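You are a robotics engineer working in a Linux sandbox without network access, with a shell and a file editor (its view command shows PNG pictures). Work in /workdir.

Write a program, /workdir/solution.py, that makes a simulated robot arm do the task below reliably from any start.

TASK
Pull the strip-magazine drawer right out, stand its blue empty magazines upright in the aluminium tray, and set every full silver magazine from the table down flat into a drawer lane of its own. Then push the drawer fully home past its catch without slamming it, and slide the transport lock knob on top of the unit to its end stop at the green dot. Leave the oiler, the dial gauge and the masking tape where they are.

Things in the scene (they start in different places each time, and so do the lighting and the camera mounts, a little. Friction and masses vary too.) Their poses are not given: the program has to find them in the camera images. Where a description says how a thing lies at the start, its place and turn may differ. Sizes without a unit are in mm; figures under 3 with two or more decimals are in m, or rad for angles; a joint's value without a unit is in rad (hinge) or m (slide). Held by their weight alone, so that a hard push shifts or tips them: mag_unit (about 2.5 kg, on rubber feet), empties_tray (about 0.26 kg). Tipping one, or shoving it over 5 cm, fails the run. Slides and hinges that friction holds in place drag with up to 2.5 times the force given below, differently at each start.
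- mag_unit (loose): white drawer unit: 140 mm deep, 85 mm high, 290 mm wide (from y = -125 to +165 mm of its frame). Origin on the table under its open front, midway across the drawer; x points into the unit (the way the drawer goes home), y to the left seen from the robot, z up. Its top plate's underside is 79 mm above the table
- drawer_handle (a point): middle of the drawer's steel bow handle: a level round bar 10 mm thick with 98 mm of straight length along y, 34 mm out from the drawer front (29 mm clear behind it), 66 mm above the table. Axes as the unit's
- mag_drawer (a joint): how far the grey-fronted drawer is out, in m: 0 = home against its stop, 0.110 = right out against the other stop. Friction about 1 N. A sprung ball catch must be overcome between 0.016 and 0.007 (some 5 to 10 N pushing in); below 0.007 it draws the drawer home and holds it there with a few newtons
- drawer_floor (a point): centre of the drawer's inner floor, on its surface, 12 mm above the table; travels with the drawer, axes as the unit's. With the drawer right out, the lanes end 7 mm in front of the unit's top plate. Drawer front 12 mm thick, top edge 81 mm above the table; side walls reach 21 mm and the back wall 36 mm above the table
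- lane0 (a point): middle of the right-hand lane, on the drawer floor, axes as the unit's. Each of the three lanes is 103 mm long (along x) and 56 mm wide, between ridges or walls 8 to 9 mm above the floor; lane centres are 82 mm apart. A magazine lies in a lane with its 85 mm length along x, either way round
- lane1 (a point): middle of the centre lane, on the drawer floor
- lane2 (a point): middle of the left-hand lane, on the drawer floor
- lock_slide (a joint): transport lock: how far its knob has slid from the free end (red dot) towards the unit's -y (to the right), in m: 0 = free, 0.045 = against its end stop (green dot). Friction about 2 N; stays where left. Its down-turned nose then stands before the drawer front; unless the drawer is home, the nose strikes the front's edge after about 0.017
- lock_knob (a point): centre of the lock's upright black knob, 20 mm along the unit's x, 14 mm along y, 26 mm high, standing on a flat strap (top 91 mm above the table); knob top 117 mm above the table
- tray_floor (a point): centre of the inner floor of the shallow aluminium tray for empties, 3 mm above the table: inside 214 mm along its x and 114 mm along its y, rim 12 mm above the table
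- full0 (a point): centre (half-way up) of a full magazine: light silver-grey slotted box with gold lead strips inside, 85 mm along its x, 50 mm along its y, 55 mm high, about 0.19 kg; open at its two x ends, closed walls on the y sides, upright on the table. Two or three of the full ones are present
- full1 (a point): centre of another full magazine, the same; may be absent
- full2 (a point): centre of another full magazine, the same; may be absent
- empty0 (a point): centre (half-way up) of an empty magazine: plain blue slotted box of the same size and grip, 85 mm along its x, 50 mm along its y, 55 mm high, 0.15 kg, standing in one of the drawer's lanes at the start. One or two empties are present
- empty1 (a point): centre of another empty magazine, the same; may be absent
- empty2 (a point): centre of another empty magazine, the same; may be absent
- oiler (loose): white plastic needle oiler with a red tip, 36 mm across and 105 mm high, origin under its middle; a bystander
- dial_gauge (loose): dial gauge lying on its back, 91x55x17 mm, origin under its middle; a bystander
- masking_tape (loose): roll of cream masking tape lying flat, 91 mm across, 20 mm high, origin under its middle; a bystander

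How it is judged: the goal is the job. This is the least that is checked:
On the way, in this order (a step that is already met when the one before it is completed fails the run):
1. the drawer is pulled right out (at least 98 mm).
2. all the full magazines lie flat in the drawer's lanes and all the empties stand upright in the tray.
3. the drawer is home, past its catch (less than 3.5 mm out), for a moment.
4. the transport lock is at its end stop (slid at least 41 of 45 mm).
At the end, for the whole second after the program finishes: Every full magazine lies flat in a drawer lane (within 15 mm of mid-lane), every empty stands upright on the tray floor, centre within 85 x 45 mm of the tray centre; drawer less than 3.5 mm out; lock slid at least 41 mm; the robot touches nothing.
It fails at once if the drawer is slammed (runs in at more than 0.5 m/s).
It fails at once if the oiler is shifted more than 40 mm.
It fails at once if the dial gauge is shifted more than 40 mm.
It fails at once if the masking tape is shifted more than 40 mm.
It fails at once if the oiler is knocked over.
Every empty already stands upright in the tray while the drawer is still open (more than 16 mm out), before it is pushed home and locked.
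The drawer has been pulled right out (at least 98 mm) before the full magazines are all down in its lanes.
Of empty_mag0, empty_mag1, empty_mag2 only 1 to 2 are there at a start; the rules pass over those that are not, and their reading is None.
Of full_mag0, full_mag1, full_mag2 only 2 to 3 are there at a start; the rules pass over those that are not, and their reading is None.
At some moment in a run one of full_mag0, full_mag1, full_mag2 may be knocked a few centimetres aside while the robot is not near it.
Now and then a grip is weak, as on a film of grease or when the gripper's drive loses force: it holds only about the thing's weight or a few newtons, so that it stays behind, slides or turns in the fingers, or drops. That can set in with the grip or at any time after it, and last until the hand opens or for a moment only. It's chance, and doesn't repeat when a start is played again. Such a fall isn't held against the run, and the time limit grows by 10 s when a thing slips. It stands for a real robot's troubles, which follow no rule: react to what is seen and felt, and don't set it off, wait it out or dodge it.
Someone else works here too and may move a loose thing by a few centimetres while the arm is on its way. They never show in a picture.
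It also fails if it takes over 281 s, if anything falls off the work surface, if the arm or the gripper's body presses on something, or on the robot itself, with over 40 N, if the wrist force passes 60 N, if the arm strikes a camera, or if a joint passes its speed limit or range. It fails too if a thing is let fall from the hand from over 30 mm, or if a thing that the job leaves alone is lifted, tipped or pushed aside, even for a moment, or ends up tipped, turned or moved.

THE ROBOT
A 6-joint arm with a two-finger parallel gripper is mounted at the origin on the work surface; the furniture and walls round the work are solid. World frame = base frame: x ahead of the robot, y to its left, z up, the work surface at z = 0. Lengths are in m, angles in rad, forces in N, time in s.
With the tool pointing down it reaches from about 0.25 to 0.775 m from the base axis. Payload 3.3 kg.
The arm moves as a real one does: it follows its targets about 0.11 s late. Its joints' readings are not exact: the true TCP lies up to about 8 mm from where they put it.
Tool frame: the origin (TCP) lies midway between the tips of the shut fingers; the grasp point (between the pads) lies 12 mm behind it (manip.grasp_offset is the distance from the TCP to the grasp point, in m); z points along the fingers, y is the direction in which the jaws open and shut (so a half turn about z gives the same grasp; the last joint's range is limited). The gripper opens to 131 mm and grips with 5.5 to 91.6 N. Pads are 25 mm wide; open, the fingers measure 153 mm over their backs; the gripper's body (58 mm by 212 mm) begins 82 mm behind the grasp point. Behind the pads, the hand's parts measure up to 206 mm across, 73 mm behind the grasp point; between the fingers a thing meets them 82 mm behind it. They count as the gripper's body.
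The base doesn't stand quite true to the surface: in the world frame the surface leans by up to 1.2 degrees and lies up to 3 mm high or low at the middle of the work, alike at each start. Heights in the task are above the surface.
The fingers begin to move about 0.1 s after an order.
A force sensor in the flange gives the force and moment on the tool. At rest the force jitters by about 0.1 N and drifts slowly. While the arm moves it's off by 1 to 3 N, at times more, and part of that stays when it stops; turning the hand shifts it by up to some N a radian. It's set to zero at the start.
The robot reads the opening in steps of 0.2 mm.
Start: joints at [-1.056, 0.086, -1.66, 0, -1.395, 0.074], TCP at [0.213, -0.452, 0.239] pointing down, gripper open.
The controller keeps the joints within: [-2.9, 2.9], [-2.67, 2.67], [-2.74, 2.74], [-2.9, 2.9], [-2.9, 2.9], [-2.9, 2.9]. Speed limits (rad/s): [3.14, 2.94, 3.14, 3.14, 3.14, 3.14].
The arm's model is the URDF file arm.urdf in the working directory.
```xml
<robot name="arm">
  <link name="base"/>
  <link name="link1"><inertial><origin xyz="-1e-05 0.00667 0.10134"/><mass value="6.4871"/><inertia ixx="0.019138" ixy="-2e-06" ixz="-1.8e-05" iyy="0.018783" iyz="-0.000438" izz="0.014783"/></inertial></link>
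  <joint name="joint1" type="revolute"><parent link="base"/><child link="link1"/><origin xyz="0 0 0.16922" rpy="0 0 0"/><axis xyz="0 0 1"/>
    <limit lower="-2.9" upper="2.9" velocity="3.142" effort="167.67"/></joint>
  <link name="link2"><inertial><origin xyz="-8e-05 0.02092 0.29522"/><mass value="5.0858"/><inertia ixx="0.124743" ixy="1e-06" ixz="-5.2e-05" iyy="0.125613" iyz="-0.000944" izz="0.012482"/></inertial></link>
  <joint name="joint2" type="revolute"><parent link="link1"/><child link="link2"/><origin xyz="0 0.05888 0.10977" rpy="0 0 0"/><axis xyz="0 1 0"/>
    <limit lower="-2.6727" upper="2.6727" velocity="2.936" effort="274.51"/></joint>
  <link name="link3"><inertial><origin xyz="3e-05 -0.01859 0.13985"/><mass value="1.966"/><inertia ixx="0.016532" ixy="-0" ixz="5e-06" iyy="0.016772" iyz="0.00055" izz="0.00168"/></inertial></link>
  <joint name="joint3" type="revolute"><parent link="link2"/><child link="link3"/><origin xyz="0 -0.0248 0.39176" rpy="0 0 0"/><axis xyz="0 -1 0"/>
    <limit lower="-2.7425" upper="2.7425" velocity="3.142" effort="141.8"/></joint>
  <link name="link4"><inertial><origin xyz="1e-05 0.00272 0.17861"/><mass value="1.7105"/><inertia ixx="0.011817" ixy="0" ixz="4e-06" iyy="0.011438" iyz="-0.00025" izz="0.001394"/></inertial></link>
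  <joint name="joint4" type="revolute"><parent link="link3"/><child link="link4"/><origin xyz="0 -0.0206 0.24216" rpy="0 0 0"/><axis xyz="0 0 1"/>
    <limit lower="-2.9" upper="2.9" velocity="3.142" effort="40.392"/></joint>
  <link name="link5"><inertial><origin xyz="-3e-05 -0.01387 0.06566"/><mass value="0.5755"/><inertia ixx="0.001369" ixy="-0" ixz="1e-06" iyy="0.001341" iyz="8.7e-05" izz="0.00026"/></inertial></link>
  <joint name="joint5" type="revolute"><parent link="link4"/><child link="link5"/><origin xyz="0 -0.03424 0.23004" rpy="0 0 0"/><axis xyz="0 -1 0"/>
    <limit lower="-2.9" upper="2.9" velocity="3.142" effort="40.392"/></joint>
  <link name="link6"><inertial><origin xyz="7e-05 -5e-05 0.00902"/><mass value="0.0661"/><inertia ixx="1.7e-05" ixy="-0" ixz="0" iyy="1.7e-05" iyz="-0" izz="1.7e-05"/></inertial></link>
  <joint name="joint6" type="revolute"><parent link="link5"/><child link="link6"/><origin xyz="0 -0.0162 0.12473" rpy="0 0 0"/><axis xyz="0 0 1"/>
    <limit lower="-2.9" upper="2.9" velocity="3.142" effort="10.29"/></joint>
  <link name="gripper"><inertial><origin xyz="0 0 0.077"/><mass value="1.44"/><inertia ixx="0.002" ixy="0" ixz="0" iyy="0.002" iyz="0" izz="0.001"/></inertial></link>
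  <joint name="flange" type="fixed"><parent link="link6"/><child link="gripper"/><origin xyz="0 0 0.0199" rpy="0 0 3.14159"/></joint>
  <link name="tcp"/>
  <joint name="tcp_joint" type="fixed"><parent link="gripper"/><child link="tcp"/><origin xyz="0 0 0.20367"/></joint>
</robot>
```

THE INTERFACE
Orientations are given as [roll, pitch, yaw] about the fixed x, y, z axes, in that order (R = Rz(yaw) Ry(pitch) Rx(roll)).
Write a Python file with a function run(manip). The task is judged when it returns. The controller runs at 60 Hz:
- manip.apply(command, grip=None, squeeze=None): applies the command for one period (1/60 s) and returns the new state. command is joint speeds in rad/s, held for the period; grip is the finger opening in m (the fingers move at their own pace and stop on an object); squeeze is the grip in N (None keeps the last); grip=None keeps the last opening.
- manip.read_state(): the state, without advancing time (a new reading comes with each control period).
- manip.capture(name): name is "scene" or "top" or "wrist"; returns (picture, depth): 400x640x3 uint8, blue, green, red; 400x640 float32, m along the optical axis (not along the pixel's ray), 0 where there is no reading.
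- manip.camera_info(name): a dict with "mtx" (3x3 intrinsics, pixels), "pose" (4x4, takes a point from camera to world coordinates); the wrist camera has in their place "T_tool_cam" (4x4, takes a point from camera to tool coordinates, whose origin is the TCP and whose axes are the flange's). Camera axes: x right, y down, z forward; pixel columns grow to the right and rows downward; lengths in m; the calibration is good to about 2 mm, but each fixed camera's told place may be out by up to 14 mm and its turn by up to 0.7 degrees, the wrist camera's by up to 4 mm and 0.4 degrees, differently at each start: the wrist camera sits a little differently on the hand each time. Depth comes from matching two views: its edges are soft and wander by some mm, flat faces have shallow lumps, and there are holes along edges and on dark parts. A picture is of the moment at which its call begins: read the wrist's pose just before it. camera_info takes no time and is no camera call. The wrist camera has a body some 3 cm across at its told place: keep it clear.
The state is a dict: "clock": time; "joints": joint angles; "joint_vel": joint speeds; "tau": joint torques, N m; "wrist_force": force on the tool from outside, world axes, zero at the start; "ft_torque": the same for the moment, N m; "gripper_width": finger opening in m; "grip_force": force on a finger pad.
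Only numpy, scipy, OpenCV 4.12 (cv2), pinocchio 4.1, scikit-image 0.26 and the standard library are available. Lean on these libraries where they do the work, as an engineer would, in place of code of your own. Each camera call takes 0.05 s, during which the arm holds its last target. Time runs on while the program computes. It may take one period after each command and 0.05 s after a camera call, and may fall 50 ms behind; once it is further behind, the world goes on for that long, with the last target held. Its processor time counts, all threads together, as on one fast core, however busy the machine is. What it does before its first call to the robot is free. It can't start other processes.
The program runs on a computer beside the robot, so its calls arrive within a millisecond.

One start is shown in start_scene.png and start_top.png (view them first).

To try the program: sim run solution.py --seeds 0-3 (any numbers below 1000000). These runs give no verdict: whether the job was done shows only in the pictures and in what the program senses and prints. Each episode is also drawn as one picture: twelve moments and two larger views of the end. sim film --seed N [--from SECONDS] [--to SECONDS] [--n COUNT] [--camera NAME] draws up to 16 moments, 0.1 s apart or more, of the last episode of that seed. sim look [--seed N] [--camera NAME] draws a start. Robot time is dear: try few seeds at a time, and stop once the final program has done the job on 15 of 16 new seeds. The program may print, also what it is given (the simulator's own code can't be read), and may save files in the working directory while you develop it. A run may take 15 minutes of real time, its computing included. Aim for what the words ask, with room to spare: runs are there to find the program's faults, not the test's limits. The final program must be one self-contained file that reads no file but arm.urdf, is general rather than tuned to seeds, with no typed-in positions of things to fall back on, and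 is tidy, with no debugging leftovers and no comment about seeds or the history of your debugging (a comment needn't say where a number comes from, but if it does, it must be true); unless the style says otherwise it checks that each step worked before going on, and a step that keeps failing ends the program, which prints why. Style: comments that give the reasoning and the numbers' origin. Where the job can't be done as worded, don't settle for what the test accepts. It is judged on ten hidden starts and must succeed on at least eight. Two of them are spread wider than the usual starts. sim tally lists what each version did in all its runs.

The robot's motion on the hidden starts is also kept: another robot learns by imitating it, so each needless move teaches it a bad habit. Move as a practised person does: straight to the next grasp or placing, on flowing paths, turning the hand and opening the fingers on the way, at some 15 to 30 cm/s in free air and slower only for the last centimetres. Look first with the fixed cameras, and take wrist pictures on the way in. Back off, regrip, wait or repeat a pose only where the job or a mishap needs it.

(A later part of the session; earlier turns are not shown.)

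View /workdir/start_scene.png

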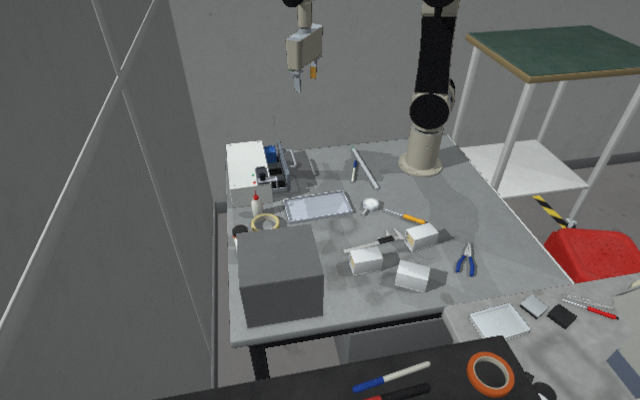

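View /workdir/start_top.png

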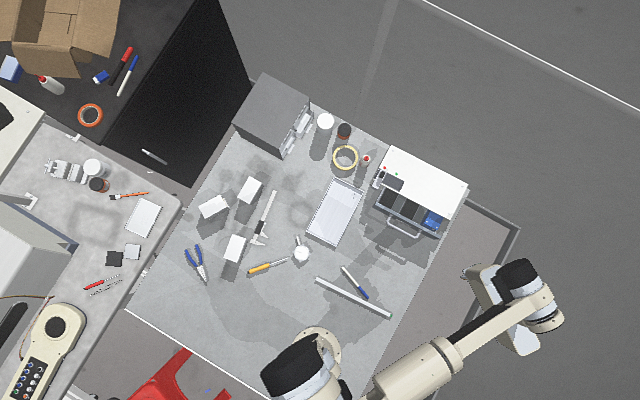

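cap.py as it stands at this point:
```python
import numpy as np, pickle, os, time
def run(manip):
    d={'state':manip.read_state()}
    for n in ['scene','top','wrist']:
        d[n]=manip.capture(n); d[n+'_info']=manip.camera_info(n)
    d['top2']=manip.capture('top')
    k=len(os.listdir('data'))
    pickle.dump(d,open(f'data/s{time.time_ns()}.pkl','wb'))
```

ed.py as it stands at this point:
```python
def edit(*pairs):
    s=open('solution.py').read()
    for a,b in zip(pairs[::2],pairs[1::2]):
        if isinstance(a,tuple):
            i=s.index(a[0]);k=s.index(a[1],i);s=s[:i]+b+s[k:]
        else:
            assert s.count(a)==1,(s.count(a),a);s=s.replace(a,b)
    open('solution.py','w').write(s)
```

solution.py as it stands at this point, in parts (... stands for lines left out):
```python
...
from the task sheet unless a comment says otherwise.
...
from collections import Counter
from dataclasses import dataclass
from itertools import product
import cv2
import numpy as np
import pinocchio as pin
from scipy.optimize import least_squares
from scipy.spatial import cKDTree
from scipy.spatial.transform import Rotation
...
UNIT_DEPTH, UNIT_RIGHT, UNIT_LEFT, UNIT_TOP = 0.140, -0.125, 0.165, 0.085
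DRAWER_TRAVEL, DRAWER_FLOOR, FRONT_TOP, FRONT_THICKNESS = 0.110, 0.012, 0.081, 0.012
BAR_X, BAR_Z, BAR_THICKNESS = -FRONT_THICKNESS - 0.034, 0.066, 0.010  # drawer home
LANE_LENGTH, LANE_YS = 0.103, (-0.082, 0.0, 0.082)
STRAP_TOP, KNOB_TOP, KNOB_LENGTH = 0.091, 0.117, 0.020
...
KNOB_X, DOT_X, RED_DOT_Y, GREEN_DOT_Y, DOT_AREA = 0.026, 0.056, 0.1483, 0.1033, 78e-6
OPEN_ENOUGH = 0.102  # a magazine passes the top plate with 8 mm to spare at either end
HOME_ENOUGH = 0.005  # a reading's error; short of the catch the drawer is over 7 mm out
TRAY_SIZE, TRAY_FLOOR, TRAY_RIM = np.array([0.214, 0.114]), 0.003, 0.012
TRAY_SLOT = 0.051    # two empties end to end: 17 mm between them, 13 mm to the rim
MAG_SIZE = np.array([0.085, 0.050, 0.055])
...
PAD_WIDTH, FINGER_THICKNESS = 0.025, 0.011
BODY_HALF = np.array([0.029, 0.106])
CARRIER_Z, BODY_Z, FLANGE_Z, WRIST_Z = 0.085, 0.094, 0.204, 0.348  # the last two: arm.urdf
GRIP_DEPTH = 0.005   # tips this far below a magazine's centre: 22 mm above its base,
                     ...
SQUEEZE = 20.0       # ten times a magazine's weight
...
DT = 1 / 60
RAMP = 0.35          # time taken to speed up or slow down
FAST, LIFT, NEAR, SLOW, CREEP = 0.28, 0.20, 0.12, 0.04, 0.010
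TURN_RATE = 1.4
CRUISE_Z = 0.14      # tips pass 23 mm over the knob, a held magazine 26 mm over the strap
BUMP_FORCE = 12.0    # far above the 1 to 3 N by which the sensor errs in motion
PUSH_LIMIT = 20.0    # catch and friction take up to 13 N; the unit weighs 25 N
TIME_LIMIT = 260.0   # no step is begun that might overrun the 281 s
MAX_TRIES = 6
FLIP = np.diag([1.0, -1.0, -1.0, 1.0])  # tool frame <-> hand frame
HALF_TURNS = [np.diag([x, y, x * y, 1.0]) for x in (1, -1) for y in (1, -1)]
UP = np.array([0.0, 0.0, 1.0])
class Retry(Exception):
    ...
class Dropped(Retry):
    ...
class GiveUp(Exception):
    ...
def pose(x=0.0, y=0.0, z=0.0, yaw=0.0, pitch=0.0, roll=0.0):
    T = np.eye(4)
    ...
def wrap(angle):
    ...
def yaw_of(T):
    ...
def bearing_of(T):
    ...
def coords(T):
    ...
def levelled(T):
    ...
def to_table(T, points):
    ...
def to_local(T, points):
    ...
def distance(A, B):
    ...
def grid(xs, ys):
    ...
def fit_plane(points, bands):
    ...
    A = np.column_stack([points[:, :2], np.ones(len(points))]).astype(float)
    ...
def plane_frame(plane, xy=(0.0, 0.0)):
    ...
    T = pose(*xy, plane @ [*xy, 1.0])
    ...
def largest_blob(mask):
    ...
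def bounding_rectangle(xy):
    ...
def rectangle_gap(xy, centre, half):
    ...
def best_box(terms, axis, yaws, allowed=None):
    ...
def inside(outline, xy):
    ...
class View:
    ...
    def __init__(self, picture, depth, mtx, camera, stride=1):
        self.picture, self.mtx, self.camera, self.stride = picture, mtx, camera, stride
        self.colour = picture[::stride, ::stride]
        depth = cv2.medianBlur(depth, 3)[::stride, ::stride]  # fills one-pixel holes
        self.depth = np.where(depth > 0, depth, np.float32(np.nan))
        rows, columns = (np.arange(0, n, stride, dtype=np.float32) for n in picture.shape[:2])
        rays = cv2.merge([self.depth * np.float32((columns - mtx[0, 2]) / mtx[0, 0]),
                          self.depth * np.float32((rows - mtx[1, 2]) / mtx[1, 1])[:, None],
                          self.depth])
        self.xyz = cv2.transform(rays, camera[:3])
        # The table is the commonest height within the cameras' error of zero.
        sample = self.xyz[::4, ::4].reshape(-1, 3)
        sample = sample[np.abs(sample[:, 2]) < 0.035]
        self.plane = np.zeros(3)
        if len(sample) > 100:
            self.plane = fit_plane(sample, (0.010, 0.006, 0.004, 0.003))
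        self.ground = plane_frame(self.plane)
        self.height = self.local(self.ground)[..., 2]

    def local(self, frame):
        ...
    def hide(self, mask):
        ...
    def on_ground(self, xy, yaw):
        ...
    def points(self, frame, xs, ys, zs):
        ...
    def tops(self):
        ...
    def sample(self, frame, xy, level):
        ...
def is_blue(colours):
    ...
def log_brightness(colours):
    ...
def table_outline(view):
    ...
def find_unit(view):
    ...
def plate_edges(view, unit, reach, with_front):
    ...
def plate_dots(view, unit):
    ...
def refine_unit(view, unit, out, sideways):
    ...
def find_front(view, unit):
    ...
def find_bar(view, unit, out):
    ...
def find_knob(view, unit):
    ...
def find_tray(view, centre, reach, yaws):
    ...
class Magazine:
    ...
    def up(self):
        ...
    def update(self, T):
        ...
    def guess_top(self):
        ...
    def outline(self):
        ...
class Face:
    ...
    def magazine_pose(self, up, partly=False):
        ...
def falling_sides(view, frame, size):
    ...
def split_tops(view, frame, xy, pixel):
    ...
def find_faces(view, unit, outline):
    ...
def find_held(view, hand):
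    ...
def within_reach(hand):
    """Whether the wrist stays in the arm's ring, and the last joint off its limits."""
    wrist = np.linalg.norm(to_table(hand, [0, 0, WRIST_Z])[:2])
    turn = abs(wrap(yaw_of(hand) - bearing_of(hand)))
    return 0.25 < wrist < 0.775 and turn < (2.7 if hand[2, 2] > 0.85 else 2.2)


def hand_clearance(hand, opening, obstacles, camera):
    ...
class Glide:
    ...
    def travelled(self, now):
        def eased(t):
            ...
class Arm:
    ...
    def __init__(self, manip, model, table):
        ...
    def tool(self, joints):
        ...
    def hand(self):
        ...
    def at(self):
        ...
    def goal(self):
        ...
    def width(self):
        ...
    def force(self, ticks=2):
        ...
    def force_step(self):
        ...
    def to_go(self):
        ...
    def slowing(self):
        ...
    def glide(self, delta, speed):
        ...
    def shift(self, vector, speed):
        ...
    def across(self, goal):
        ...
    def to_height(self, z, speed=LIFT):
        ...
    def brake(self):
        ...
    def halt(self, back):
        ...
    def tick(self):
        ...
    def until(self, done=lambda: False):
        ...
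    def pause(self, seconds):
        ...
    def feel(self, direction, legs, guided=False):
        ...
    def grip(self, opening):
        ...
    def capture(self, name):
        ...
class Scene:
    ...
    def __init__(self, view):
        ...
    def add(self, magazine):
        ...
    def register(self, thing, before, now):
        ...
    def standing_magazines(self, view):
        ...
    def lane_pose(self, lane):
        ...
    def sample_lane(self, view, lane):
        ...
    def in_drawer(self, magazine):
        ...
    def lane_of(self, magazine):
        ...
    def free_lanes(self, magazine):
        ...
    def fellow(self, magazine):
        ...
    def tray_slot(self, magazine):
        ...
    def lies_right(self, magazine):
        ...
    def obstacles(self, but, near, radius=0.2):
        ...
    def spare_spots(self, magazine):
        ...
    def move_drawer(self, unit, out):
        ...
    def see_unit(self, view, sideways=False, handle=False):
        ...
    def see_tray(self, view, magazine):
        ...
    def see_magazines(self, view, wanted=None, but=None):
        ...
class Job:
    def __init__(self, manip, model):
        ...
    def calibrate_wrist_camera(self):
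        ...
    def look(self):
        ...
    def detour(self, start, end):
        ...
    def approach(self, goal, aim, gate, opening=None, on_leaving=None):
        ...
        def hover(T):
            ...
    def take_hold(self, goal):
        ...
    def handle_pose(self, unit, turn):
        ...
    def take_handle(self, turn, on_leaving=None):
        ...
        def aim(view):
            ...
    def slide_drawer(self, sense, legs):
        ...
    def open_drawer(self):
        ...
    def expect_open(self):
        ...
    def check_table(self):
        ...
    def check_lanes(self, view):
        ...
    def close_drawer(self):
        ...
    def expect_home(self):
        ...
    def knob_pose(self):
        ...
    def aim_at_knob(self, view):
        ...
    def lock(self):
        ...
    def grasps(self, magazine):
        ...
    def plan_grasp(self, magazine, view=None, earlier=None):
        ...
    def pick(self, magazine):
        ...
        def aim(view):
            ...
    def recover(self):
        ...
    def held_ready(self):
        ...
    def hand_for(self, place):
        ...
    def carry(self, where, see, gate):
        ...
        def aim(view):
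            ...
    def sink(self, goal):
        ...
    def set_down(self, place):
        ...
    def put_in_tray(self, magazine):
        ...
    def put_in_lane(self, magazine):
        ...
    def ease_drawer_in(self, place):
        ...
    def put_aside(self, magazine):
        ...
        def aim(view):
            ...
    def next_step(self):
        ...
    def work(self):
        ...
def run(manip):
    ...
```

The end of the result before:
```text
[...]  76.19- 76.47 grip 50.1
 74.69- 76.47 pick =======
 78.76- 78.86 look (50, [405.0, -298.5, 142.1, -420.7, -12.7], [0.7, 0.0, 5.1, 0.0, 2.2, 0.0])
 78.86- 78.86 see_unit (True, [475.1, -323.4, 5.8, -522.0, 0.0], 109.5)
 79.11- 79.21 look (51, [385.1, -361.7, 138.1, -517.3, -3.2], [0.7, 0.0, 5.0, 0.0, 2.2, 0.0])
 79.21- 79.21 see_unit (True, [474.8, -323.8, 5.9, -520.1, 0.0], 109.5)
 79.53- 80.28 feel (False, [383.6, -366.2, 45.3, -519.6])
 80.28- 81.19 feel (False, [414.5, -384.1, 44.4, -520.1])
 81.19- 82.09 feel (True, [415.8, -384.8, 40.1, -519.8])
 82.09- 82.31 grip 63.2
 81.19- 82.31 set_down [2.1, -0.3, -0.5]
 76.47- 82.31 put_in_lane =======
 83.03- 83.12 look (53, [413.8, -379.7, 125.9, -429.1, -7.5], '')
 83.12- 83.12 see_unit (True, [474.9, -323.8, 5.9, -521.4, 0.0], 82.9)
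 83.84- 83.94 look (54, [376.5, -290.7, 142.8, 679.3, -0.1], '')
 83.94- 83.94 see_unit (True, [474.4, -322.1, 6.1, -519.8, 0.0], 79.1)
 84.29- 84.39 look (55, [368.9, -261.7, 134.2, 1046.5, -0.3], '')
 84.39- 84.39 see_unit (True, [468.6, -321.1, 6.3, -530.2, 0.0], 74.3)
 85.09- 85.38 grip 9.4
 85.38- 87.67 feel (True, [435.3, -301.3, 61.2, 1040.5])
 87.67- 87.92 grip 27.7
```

```bash
cd /workdir && sim run cap.py --seeds 16 >/dev/null; mv data/s1*.pkl data/d16.pkl; cat > t7.py <<'E'
import numpy as np, pickle, time, cv2, solution as S, sys
np.set_printoptions(precision=4,suppress=True,linewidth=150)
class M:
    grasp_offset=.0115
    def __init__(s,d): s.d=d
    def capture(s,n): return s.d[n]
    def camera_info(s,n): return s.d[n+'_info']
    def read_state(s): return s.d['state']
model=S.pin.buildModelFromUrdf('arm.urdf')
d=pickle.load(open(f'data/d{sys.argv[1]}.pkl','rb'))
o=S.Scene.__init__
def ni(s,v):
    global V,C;V=v;C=s;o(s,v)
S.Scene.__init__=ni
try: S.Job(M(d),model)
except S.GiveUp as e: print(e)
for f in S.find_faces(V,C.unit,C.outline): print(S.coords(f.pose),f.size,f.falls.ravel().astype(int),f.blue,f.magazine_pose(2) is not None,S.inside(C.outline,f.pose[:2,3]))
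print(S.coords(C.unit),S.coords(C.tray),C.out,V.plane)
h=cv2.applyColorMap(np.clip((np.nan_to_num(V.height)+.01)/.1*255,0,255).astype(np.uint8),cv2.COLORMAP_TURBO);h[~np.isfinite(V.height)]=0
cv2.imwrite('pics/s.png',cv2.resize(np.vstack([V.picture[60:330,100:500],h[60:330,100:500]]),None,fx=2.2,fy=2.2,interpolation=0))
E
python3 t7.py 16
```

View /workdir/pics/s.png

```text
no full magazine is in sight
[ 0.7735 -0.0495  0.0696  2.9745 -0.0323 -0.0173] [0.0559 0.0504] [1 1 1 1] False False 0.00671525716619778
[ 0.7514 -0.1181  0.0466  2.3964  0.0726 -0.0208] [0.0433 0.0414] [1 1 1 1] False False 0.024119755094589444
[ 0.6137  0.3036  0.0445  2.7679 -0.0148  0.0148] [0.0738 0.0494] [1 1 1 1] False True -0.19466162833569933
[ 0.6088  0.7406  0.0788  1.5656 -0.02    0.0306] [0.0534 0.0496] [1 1 1 1] False False -0.6059485876440275
[0.6088 0.8802 0.0406 1.5119 0.4839 0.0519] [0.0691 0.052 ] [1 0 1 1] False True -0.737881181918095
[ 0.5981  0.8277  0.0465  1.3341  0.4951 -0.013 ] [0.0559 0.0537] [1 0 1 1] False False -0.6848100555645733
[0.5575 0.7374 0.0552 0.3479 0.1345 0.0006] [0.0458 0.0416] [1 0 1 1] False False -0.5862114041774628
[0.5149 0.2431 0.0458 2.9482 0.0114 0.0839] [0.0778 0.0506] [1 1 1 1] False True -0.10519148822441897
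[0.442  0.3824 0.042  2.5677 0.0216 0.0277] [0.0767 0.047 ] [1 1 1 1] False True -0.21285572569171235
[ 0.3771 -0.3694  0.0758 -3.6056  0.0336  0.0319] [0.0458 0.0462] [0 1 1 1] True False 0.039126352345670745
[ 0.4375 -0.3089  0.0002 -0.5626  0.      0.    ] [ 0.4273 -0.0419  0.0009 -0.5975  0.      0.    ] 0.05817522794008255 [-0.0035  0.0016  0.0025]
```

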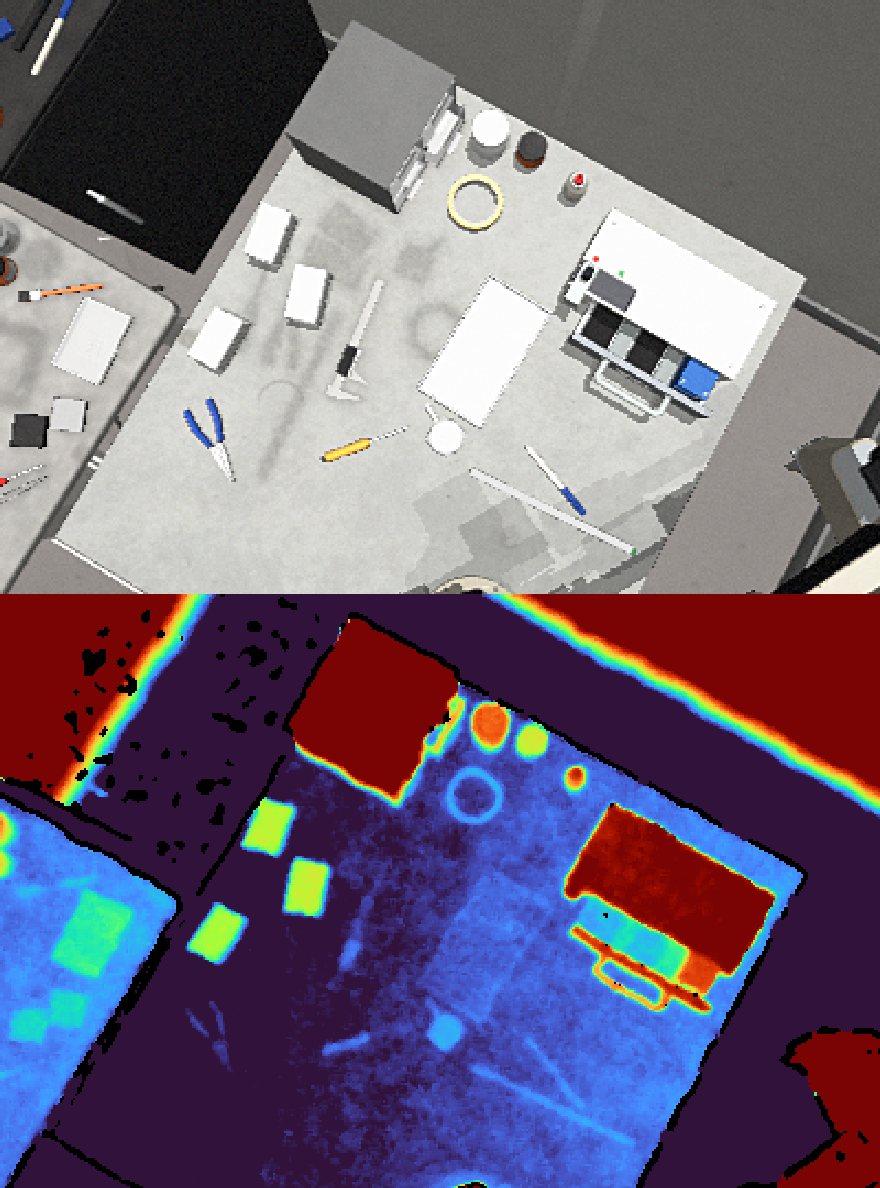

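```bash
cd /workdir && cat > e9.py <<'E'
from ed import edit
edit('''        # The table is the commonest height within the cameras' error of zero.
        sample = self.xyz[::4, ::4].reshape(-1, 3)
        sample = sample[np.abs(sample[:, 2]) < 0.035]
''','''        # The table is the commonest height within the cameras' error of zero. Only points
        # in the arm's reach count: a bench beside it stands at nearly the same height.
        sample = self.xyz[::4, ::4].reshape(-1, 3)
        sample = sample[(np.abs(sample[:, 2]) < 0.035) & (np.hypot(*sample.T[:2]) < REACH)]
''','(0.010, 0.006, 0.004, 0.003))','(0.010, 0.010, 0.006, 0.004, 0.003))',
'''# Motion.
''','''# Motion.
REACH = 0.775
''','0.25 < wrist < 0.775','0.25 < wrist < REACH')
E
python3 e9.py; sim run cap.py --seeds 200-229 | grep -c ran; i=200; for f in data/s1*.pkl; do mv $f data/d$i.pkl; i=$((i+1)); done; ls data
cat > off3.py <<'E'
import numpy as np, pickle, time, cv2, solution as S, glob, re, sys
np.set_printoptions(precision=3,suppress=True,linewidth=150)
class M:
    grasp_offset=.0115
    def __init__(s,d): s.d=d
    def capture(s,n): return s.d[n]
    def camera_info(s,n): return s.d[n+'_info']
    def read_state(s): return s.d['state']
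model=S.pin.buildModelFromUrdf('arm.urdf');ims=[]
for f in sorted(glob.glob('data/d*.pkl'),key=lambda f:int(re.findall(r'\d+',f)[0])):
    d=pickle.load(open(f,'rb'));t=time.time();im=d['top'][0].copy()
    try: j=S.Job(M(d),model)
    except S.GiveUp as e: print(f,e);ims.append(im[40:330,130:500]);continue
    c=j.scene
    pl=[S.View(*d[n],j.mtx[n],d[n+'_info']['pose'],2).plane for n in ('top','scene')]
    def draw(T,xs,ys,z,col):
        p=S.to_local(j.top_camera,S.to_table(T,[[xs[0],ys[0],z],[xs[1],ys[0],z],[xs[1],ys[1],z],[xs[0],ys[1],z]]))@j.mtx['top'].T
        cv2.polylines(im,[(p[:,:2]/p[:,2:]*16).astype(np.int32)],True,col,1,cv2.LINE_AA,4)
    draw(c.unit,(0,.14),(-.125,.165),.085,(0,160,0));draw(c.tray,(-.107,.107),(-.057,.057),.012,(255,0,255));draw(c.unit,(-c.out-.012,-c.out),(-.12,.12),.081,(0,160,0))
    for m in c.magazines: draw(m.pose,(-.0425,.0425),(-.025,.025),.0275,(0,255,255) if m.empty else (0,0,255))
    cv2.putText(im,f[6:-4],(135,60),0,.6,(0,0,255),2);ims.append(im[40:330,130:500])
    o=c.out;c.move_drawer(c.unit,.11)
    print(f[6:-4],np.degrees(pl[0][:2]),np.degrees(pl[1][:2]),S.coords(c.unit)[[0,1,3]],round(o,3),S.coords(c.tray)[[0,1,3]],j.mount[:2,3]*1000,[(int(m.empty),round(float(j.plan_grasp(m)[0]),1)) for m in c.magazines])
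ims=ims[8:]
while len(ims)%16: ims.append(ims[0]*0)
for k in range(0,len(ims),16): cv2.imwrite(f'pics/o{k//16}.png',np.vstack([np.hstack(ims[i:i+4]) for i in range(k,k+16,4)]))
E
python3 off3.py
```

```text
30
d0.pkl
d1.pkl
d16.pkl
d2.pkl
d200.pkl
d201.pkl
d202.pkl
d203.pkl
d204.pkl
d205.pkl
d206.pkl
d207.pkl
d208.pkl
d209.pkl
d210.pkl
d211.pkl
d212.pkl
d213.pkl
d214.pkl
d215.pkl
d216.pkl
d217.pkl
d218.pkl
d219.pkl
d220.pkl
d221.pkl
d222.pkl
d223.pkl
d224.pkl
d225.pkl
d226.pkl
d227.pkl
d228.pkl
d229.pkl
d3.pkl
d4.pkl
d5.pkl
d6.pkl
d7.pkl
ex.pkl
r2332224.pkl
r2332224.s0
r2332224.txt
r2333960.pkl
r2333960.s0
r2333960.s1
r2333960.s2
r2333960.txt
with_mat.py
0 [-0.182 -1.013] [-0.504 -0.625] [ 0.459 -0.28  -0.567] 0.05 [ 0.548  0.044 -0.532] [71.162 13.432] [(0, 0.0), (0, 0.1), (0, 0.2), (1, 0.0), (1, 0.0)]
1 [-0.209 -0.641] [-0.018 -0.837] [ 0.476 -0.257 -0.46 ] 0.052 [ 0.514  0.035 -0.495] [71.02   9.667] [(0, 0.1), (0, 0.3), (1, 0.0)]
2 [ 0.125 -0.879] [-0.04 -0.55] [ 0.481 -0.263 -0.542] 0.055 [ 0.526  0.021 -0.577] [72.218 13.02 ] [(0, 0.6), (0, 0.0), (0, 0.0), (1, 0.0)]
3 [-0.272 -1.577] [ 0.232 -1.455] [ 0.527 -0.296 -0.503] 0.048 [ 0.562 -0.011 -0.469] [69.149 12.474] [(0, 0.1), (0, 0.0), (1, 0.0), (1, 0.0)]
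4 [-0.368 -1.05 ] [-0.411 -1.222] [ 0.478 -0.33  -0.502] 0.057 [ 0.495 -0.002 -0.536] [68.262 12.307] [(0, 0.1), (0, 0.1), (0, 0.1), (1, 0.0), (1, 0.0)]
5 [-0.197 -1.092] [-0.318 -1.467] [ 0.449 -0.345 -0.485] 0.056 [ 0.467 -0.057 -0.59 ] [66.241 13.403] [(0, 0.1), (0, 0.1), (1, 0.0), (1, 0.0)]
6 [ 0.098 -1.527] [ 0.244 -1.012] [ 0.476 -0.296 -0.517] 0.062 [ 0.5    0.007 -0.482] [69.227 13.55 ] [(0, 0.0), (0, 0.1), (0, 0.0), (1, 0.0), (1, 0.0)]
7 [ 0.501 -1.054] [-0.397 -0.888] [ 0.436 -0.315 -0.533] 0.054 [ 0.516  0.002 -0.498] [69.38  11.511] [(0, 0.1), (0, 0.0), (1, 0.0), (1, 0.0)]
16 [-0.074 -1.625] [-0.016 -0.732] [ 0.441 -0.293 -0.534] 0.058 [ 0.431 -0.024 -0.568] [71.268 11.838] [(0, 0.1), (0, 0.1), (0, 0.0), (1, 0.0)]
200 [-0.073 -1.442] [ 0.376 -1.465] [ 0.436 -0.327 -0.488] 0.054 [ 0.522 -0.001 -0.523] [68.326 11.389] [(0, 0.1), (0, 0.2), (0, 0.1), (1, 0.0)]
201 [ 0.336 -1.127] [-0.133 -1.675] [ 0.435 -0.318 -0.5  ] 0.053 [ 0.516 -0.008 -0.535] [71.912 10.516] [(0, 0.0), (0, 0.1), (0, 0.0), (1, 0.0)]
202 [-0.184 -0.585] [ 0.211 -1.36 ] [ 0.466 -0.281 -0.555] 0.051 [ 0.503  0.028 -0.52 ] [69.812 12.847] [(0, 0.1), (0, 0.2), (1, 0.0)]
203 [-0.021 -0.827] [-0.05  -1.197] [ 0.451 -0.309 -0.501] 0.056 [ 0.505 -0.004 -0.536] [68.922 11.647] [(0, 0.0), (0, 0.1), (0, 0.1), (1, 0.0)]
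204 [ 0.259 -1.207] [-0.411 -0.958] [ 0.471 -0.338 -0.553] 0.056 [ 0.489 -0.058 -0.518] [65.711 10.22 ] [(0, 0.1), (0, 0.1), (1, 0.0)]
205 [ 0.319 -1.327] [-0.049 -0.724] [ 0.433 -0.303 -0.513] 0.049 [ 0.538  0.014 -0.548] [69.67  11.364] [(0, 0.0), (0, 0.0), (0, 0.1), (1, 0.0), (1, 0.0)]
206 [-0.453 -1.334] [ 0.023 -1.079] [ 0.48  -0.342 -0.526] 0.062 [ 0.537  0.01  -0.561] [67.51  12.087] [(0, 0.0), (0, 0.1), (0, 0.0), (1, 0.0), (1, 0.0)]
207 [-0.185 -1.414] [-0.021 -1.456] [ 0.5   -0.313 -0.493] 0.055 [ 0.513  0.024 -0.528] [65.499  9.956] [(0, 0.6), (0, 0.2), (0, 0.1), (1, 0.0)]
208 [-0.135 -1.244] [-0.209 -0.97 ] [ 0.47  -0.337 -0.503] 0.062 [ 0.509 -0.019 -0.537] [68.134 14.199] [(0, 0.1), (0, 0.2), (1, 0.0), (1, 0.0)]
209 [ 0.021 -1.542] [-0.515 -0.885] [ 0.485 -0.305 -0.565] 0.049 [ 0.547  0.04  -0.461] [69.127 11.484] [(0, 0.0), (0, 0.1), (1, 0.0)]
210 [ 0.036 -1.783] [-0.04  -0.691] [ 0.5   -0.316 -0.447] 0.06 [ 0.539 -0.021 -0.482] [71.224 14.484] [(0, 0.1), (0, 0.0), (0, 0.0), (1, 0.0), (1, 0.0)]
211 [-0.304 -1.127] [ 0.041 -1.765] [ 0.509 -0.294 -0.519] 0.052 [ 0.489 -0.025 -0.554] [67.331 11.768] [(0, 0.0), (0, 0.0), (1, 0.0)]
212 [ 0.192 -1.023] [-0.432 -1.433] [ 0.495 -0.315 -0.483] 0.051 [ 0.507  0.008 -0.588] [73.258 10.233] [(0, 0.0), (0, 0.1), (1, 0.0)]
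213 [-0.214 -0.783] [ 0.246 -1.452] [ 0.447 -0.303 -0.513] 0.054 [ 0.532  0.007 -0.478] [69.941 12.782] [(0, 0.1), (0, 0.1), (0, 0.0), (1, 0.0)]
214 [ 0.052 -1.461] [-0.42  -1.268] [ 0.48 -0.29 -0.53] 0.055 [ 0.536  0.031 -0.495] [67.93  13.277] [(0, 0.0), (0, 0.1), (0, 0.1), (1, 0.0), (1, 0.0)]
215 [-0.32  -1.208] [ 0.217 -0.921] [ 0.508 -0.302 -0.461] 0.052 [ 0.501 -0.013 -0.566] [68.356 12.505] [(0, 0.0), (0, 0.0), (0, 0.2), (1, 0.0)]
216 [ 0.314 -0.829] [-0.072 -0.7  ] [ 0.442 -0.3   -0.482] 0.054 [ 0.542 -0.028 -0.586] [70.045 13.681] [(0, 0.2), (0, 0.2), (1, 0.0), (1, 0.0)]
217 [-0.132 -1.083] [ 0.015 -0.728] [ 0.468 -0.329 -0.526] 0.056 [ 0.441 -0.047 -0.561] [67.12  14.231] [(0, 0.1), (0, 0.1), (1, 0.0), (1, 0.0)]
218 [-0.329 -1.628] [-0.28  -1.012] [ 0.434 -0.329 -0.498] 0.052 [ 0.522 -0.01  -0.603] [68.804 14.316] [(0, 0.1), (0, 0.0), (0, 0.0), (1, 0.0)]
219 [-0.332 -0.974] [-0.331 -1.184] [ 0.513 -0.29  -0.443] 0.05 [ 0.537  0.051 -0.478] [68.88  13.106] [(0, 0.1), (0, 0.0), (1, 0.0), (1, 0.0)]
220 [-0.152 -1.251] [-0.03  -0.838] [ 0.491 -0.322 -0.45 ] 0.051 [ 0.446 -0.03  -0.554] [68.285  9.659] [(0, 0.0), (0, 0.2), (1, 0.0), (1, 0.0)]
221 [-0.088 -0.922] [ 0.42  -1.225] [ 0.466 -0.348 -0.488] 0.052 [ 0.443 -0.046 -0.522] [67.418 11.823] [(0, 0.1), (0, 0.0), (1, 0.0)]
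222 [-0.006 -1.6  ] [-0.297 -0.897] [ 0.474 -0.279 -0.447] 0.059 [ 0.522  0.049 -0.552] [71.226 14.68 ] [(0, 0.1), (0, 0.2), (0, 0.0), (1, 0.0), (1, 0.0)]
223 [ 0.439 -0.686] [-0.356 -0.948] [ 0.439 -0.305 -0.541] 0.058 [ 0.562 -0.082 -0.576] [71.127 12.872] [(0, 0.1), (0, 0.2), (1, 0.0)]
224 [-0.353 -0.959] [-0.324 -1.075] [ 0.454 -0.332 -0.546] 0.058 [ 0.446 -0.074 -0.511] [71.866 14.973] [(0, 0.1), (0, 0.1), (1, 0.0), (1, 0.0)]
225 [-0.124 -0.973] [ 0.213 -1.388] [ 0.485 -0.345 -0.516] 0.05 [ 0.454 -0.083 -0.481] [70.635 14.801] [(0, 0.2), (0, 0.2), (1, 0.0), (1, 0.0)]
226 [-0.264 -1.35 ] [-0.572 -1.618] [ 0.441 -0.305 -0.547] 0.058 [ 0.517  0.038 -0.582] [69.792 13.924] [(0, 0.1), (0, 0.1), (0, 0.2), (1, 0.0)]
227 [ 0.387 -1.575] [ 0.048 -0.69 ] [ 0.522 -0.301 -0.514] 0.052 [ 0.504 -0.034 -0.48 ] [71.112 12.18 ] [(0, 0.1), (0, 0.1), (0, 0.0), (1, 0.0), (1, 0.0)]
228 [-0.154 -1.287] [-0.621 -1.336] [ 0.461 -0.335 -0.528] 0.06 [ 0.507  0.008 -0.493] [66.948 10.175] [(0, 0.1), (0, 0.1), (1, 0.0), (1, 0.0)]
229 [-0.33  -0.902] [ 0.254 -0.959] [ 0.482 -0.26  -0.54 ] 0.055 [ 0.532  0.051 -0.505] [71.874 15.254] [(0, 0.1), (0, 0.0), (0, 0.2), (1, 0.0)]
```

View /workdir/pics/o0.png

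View /workdir/pics/o1.png

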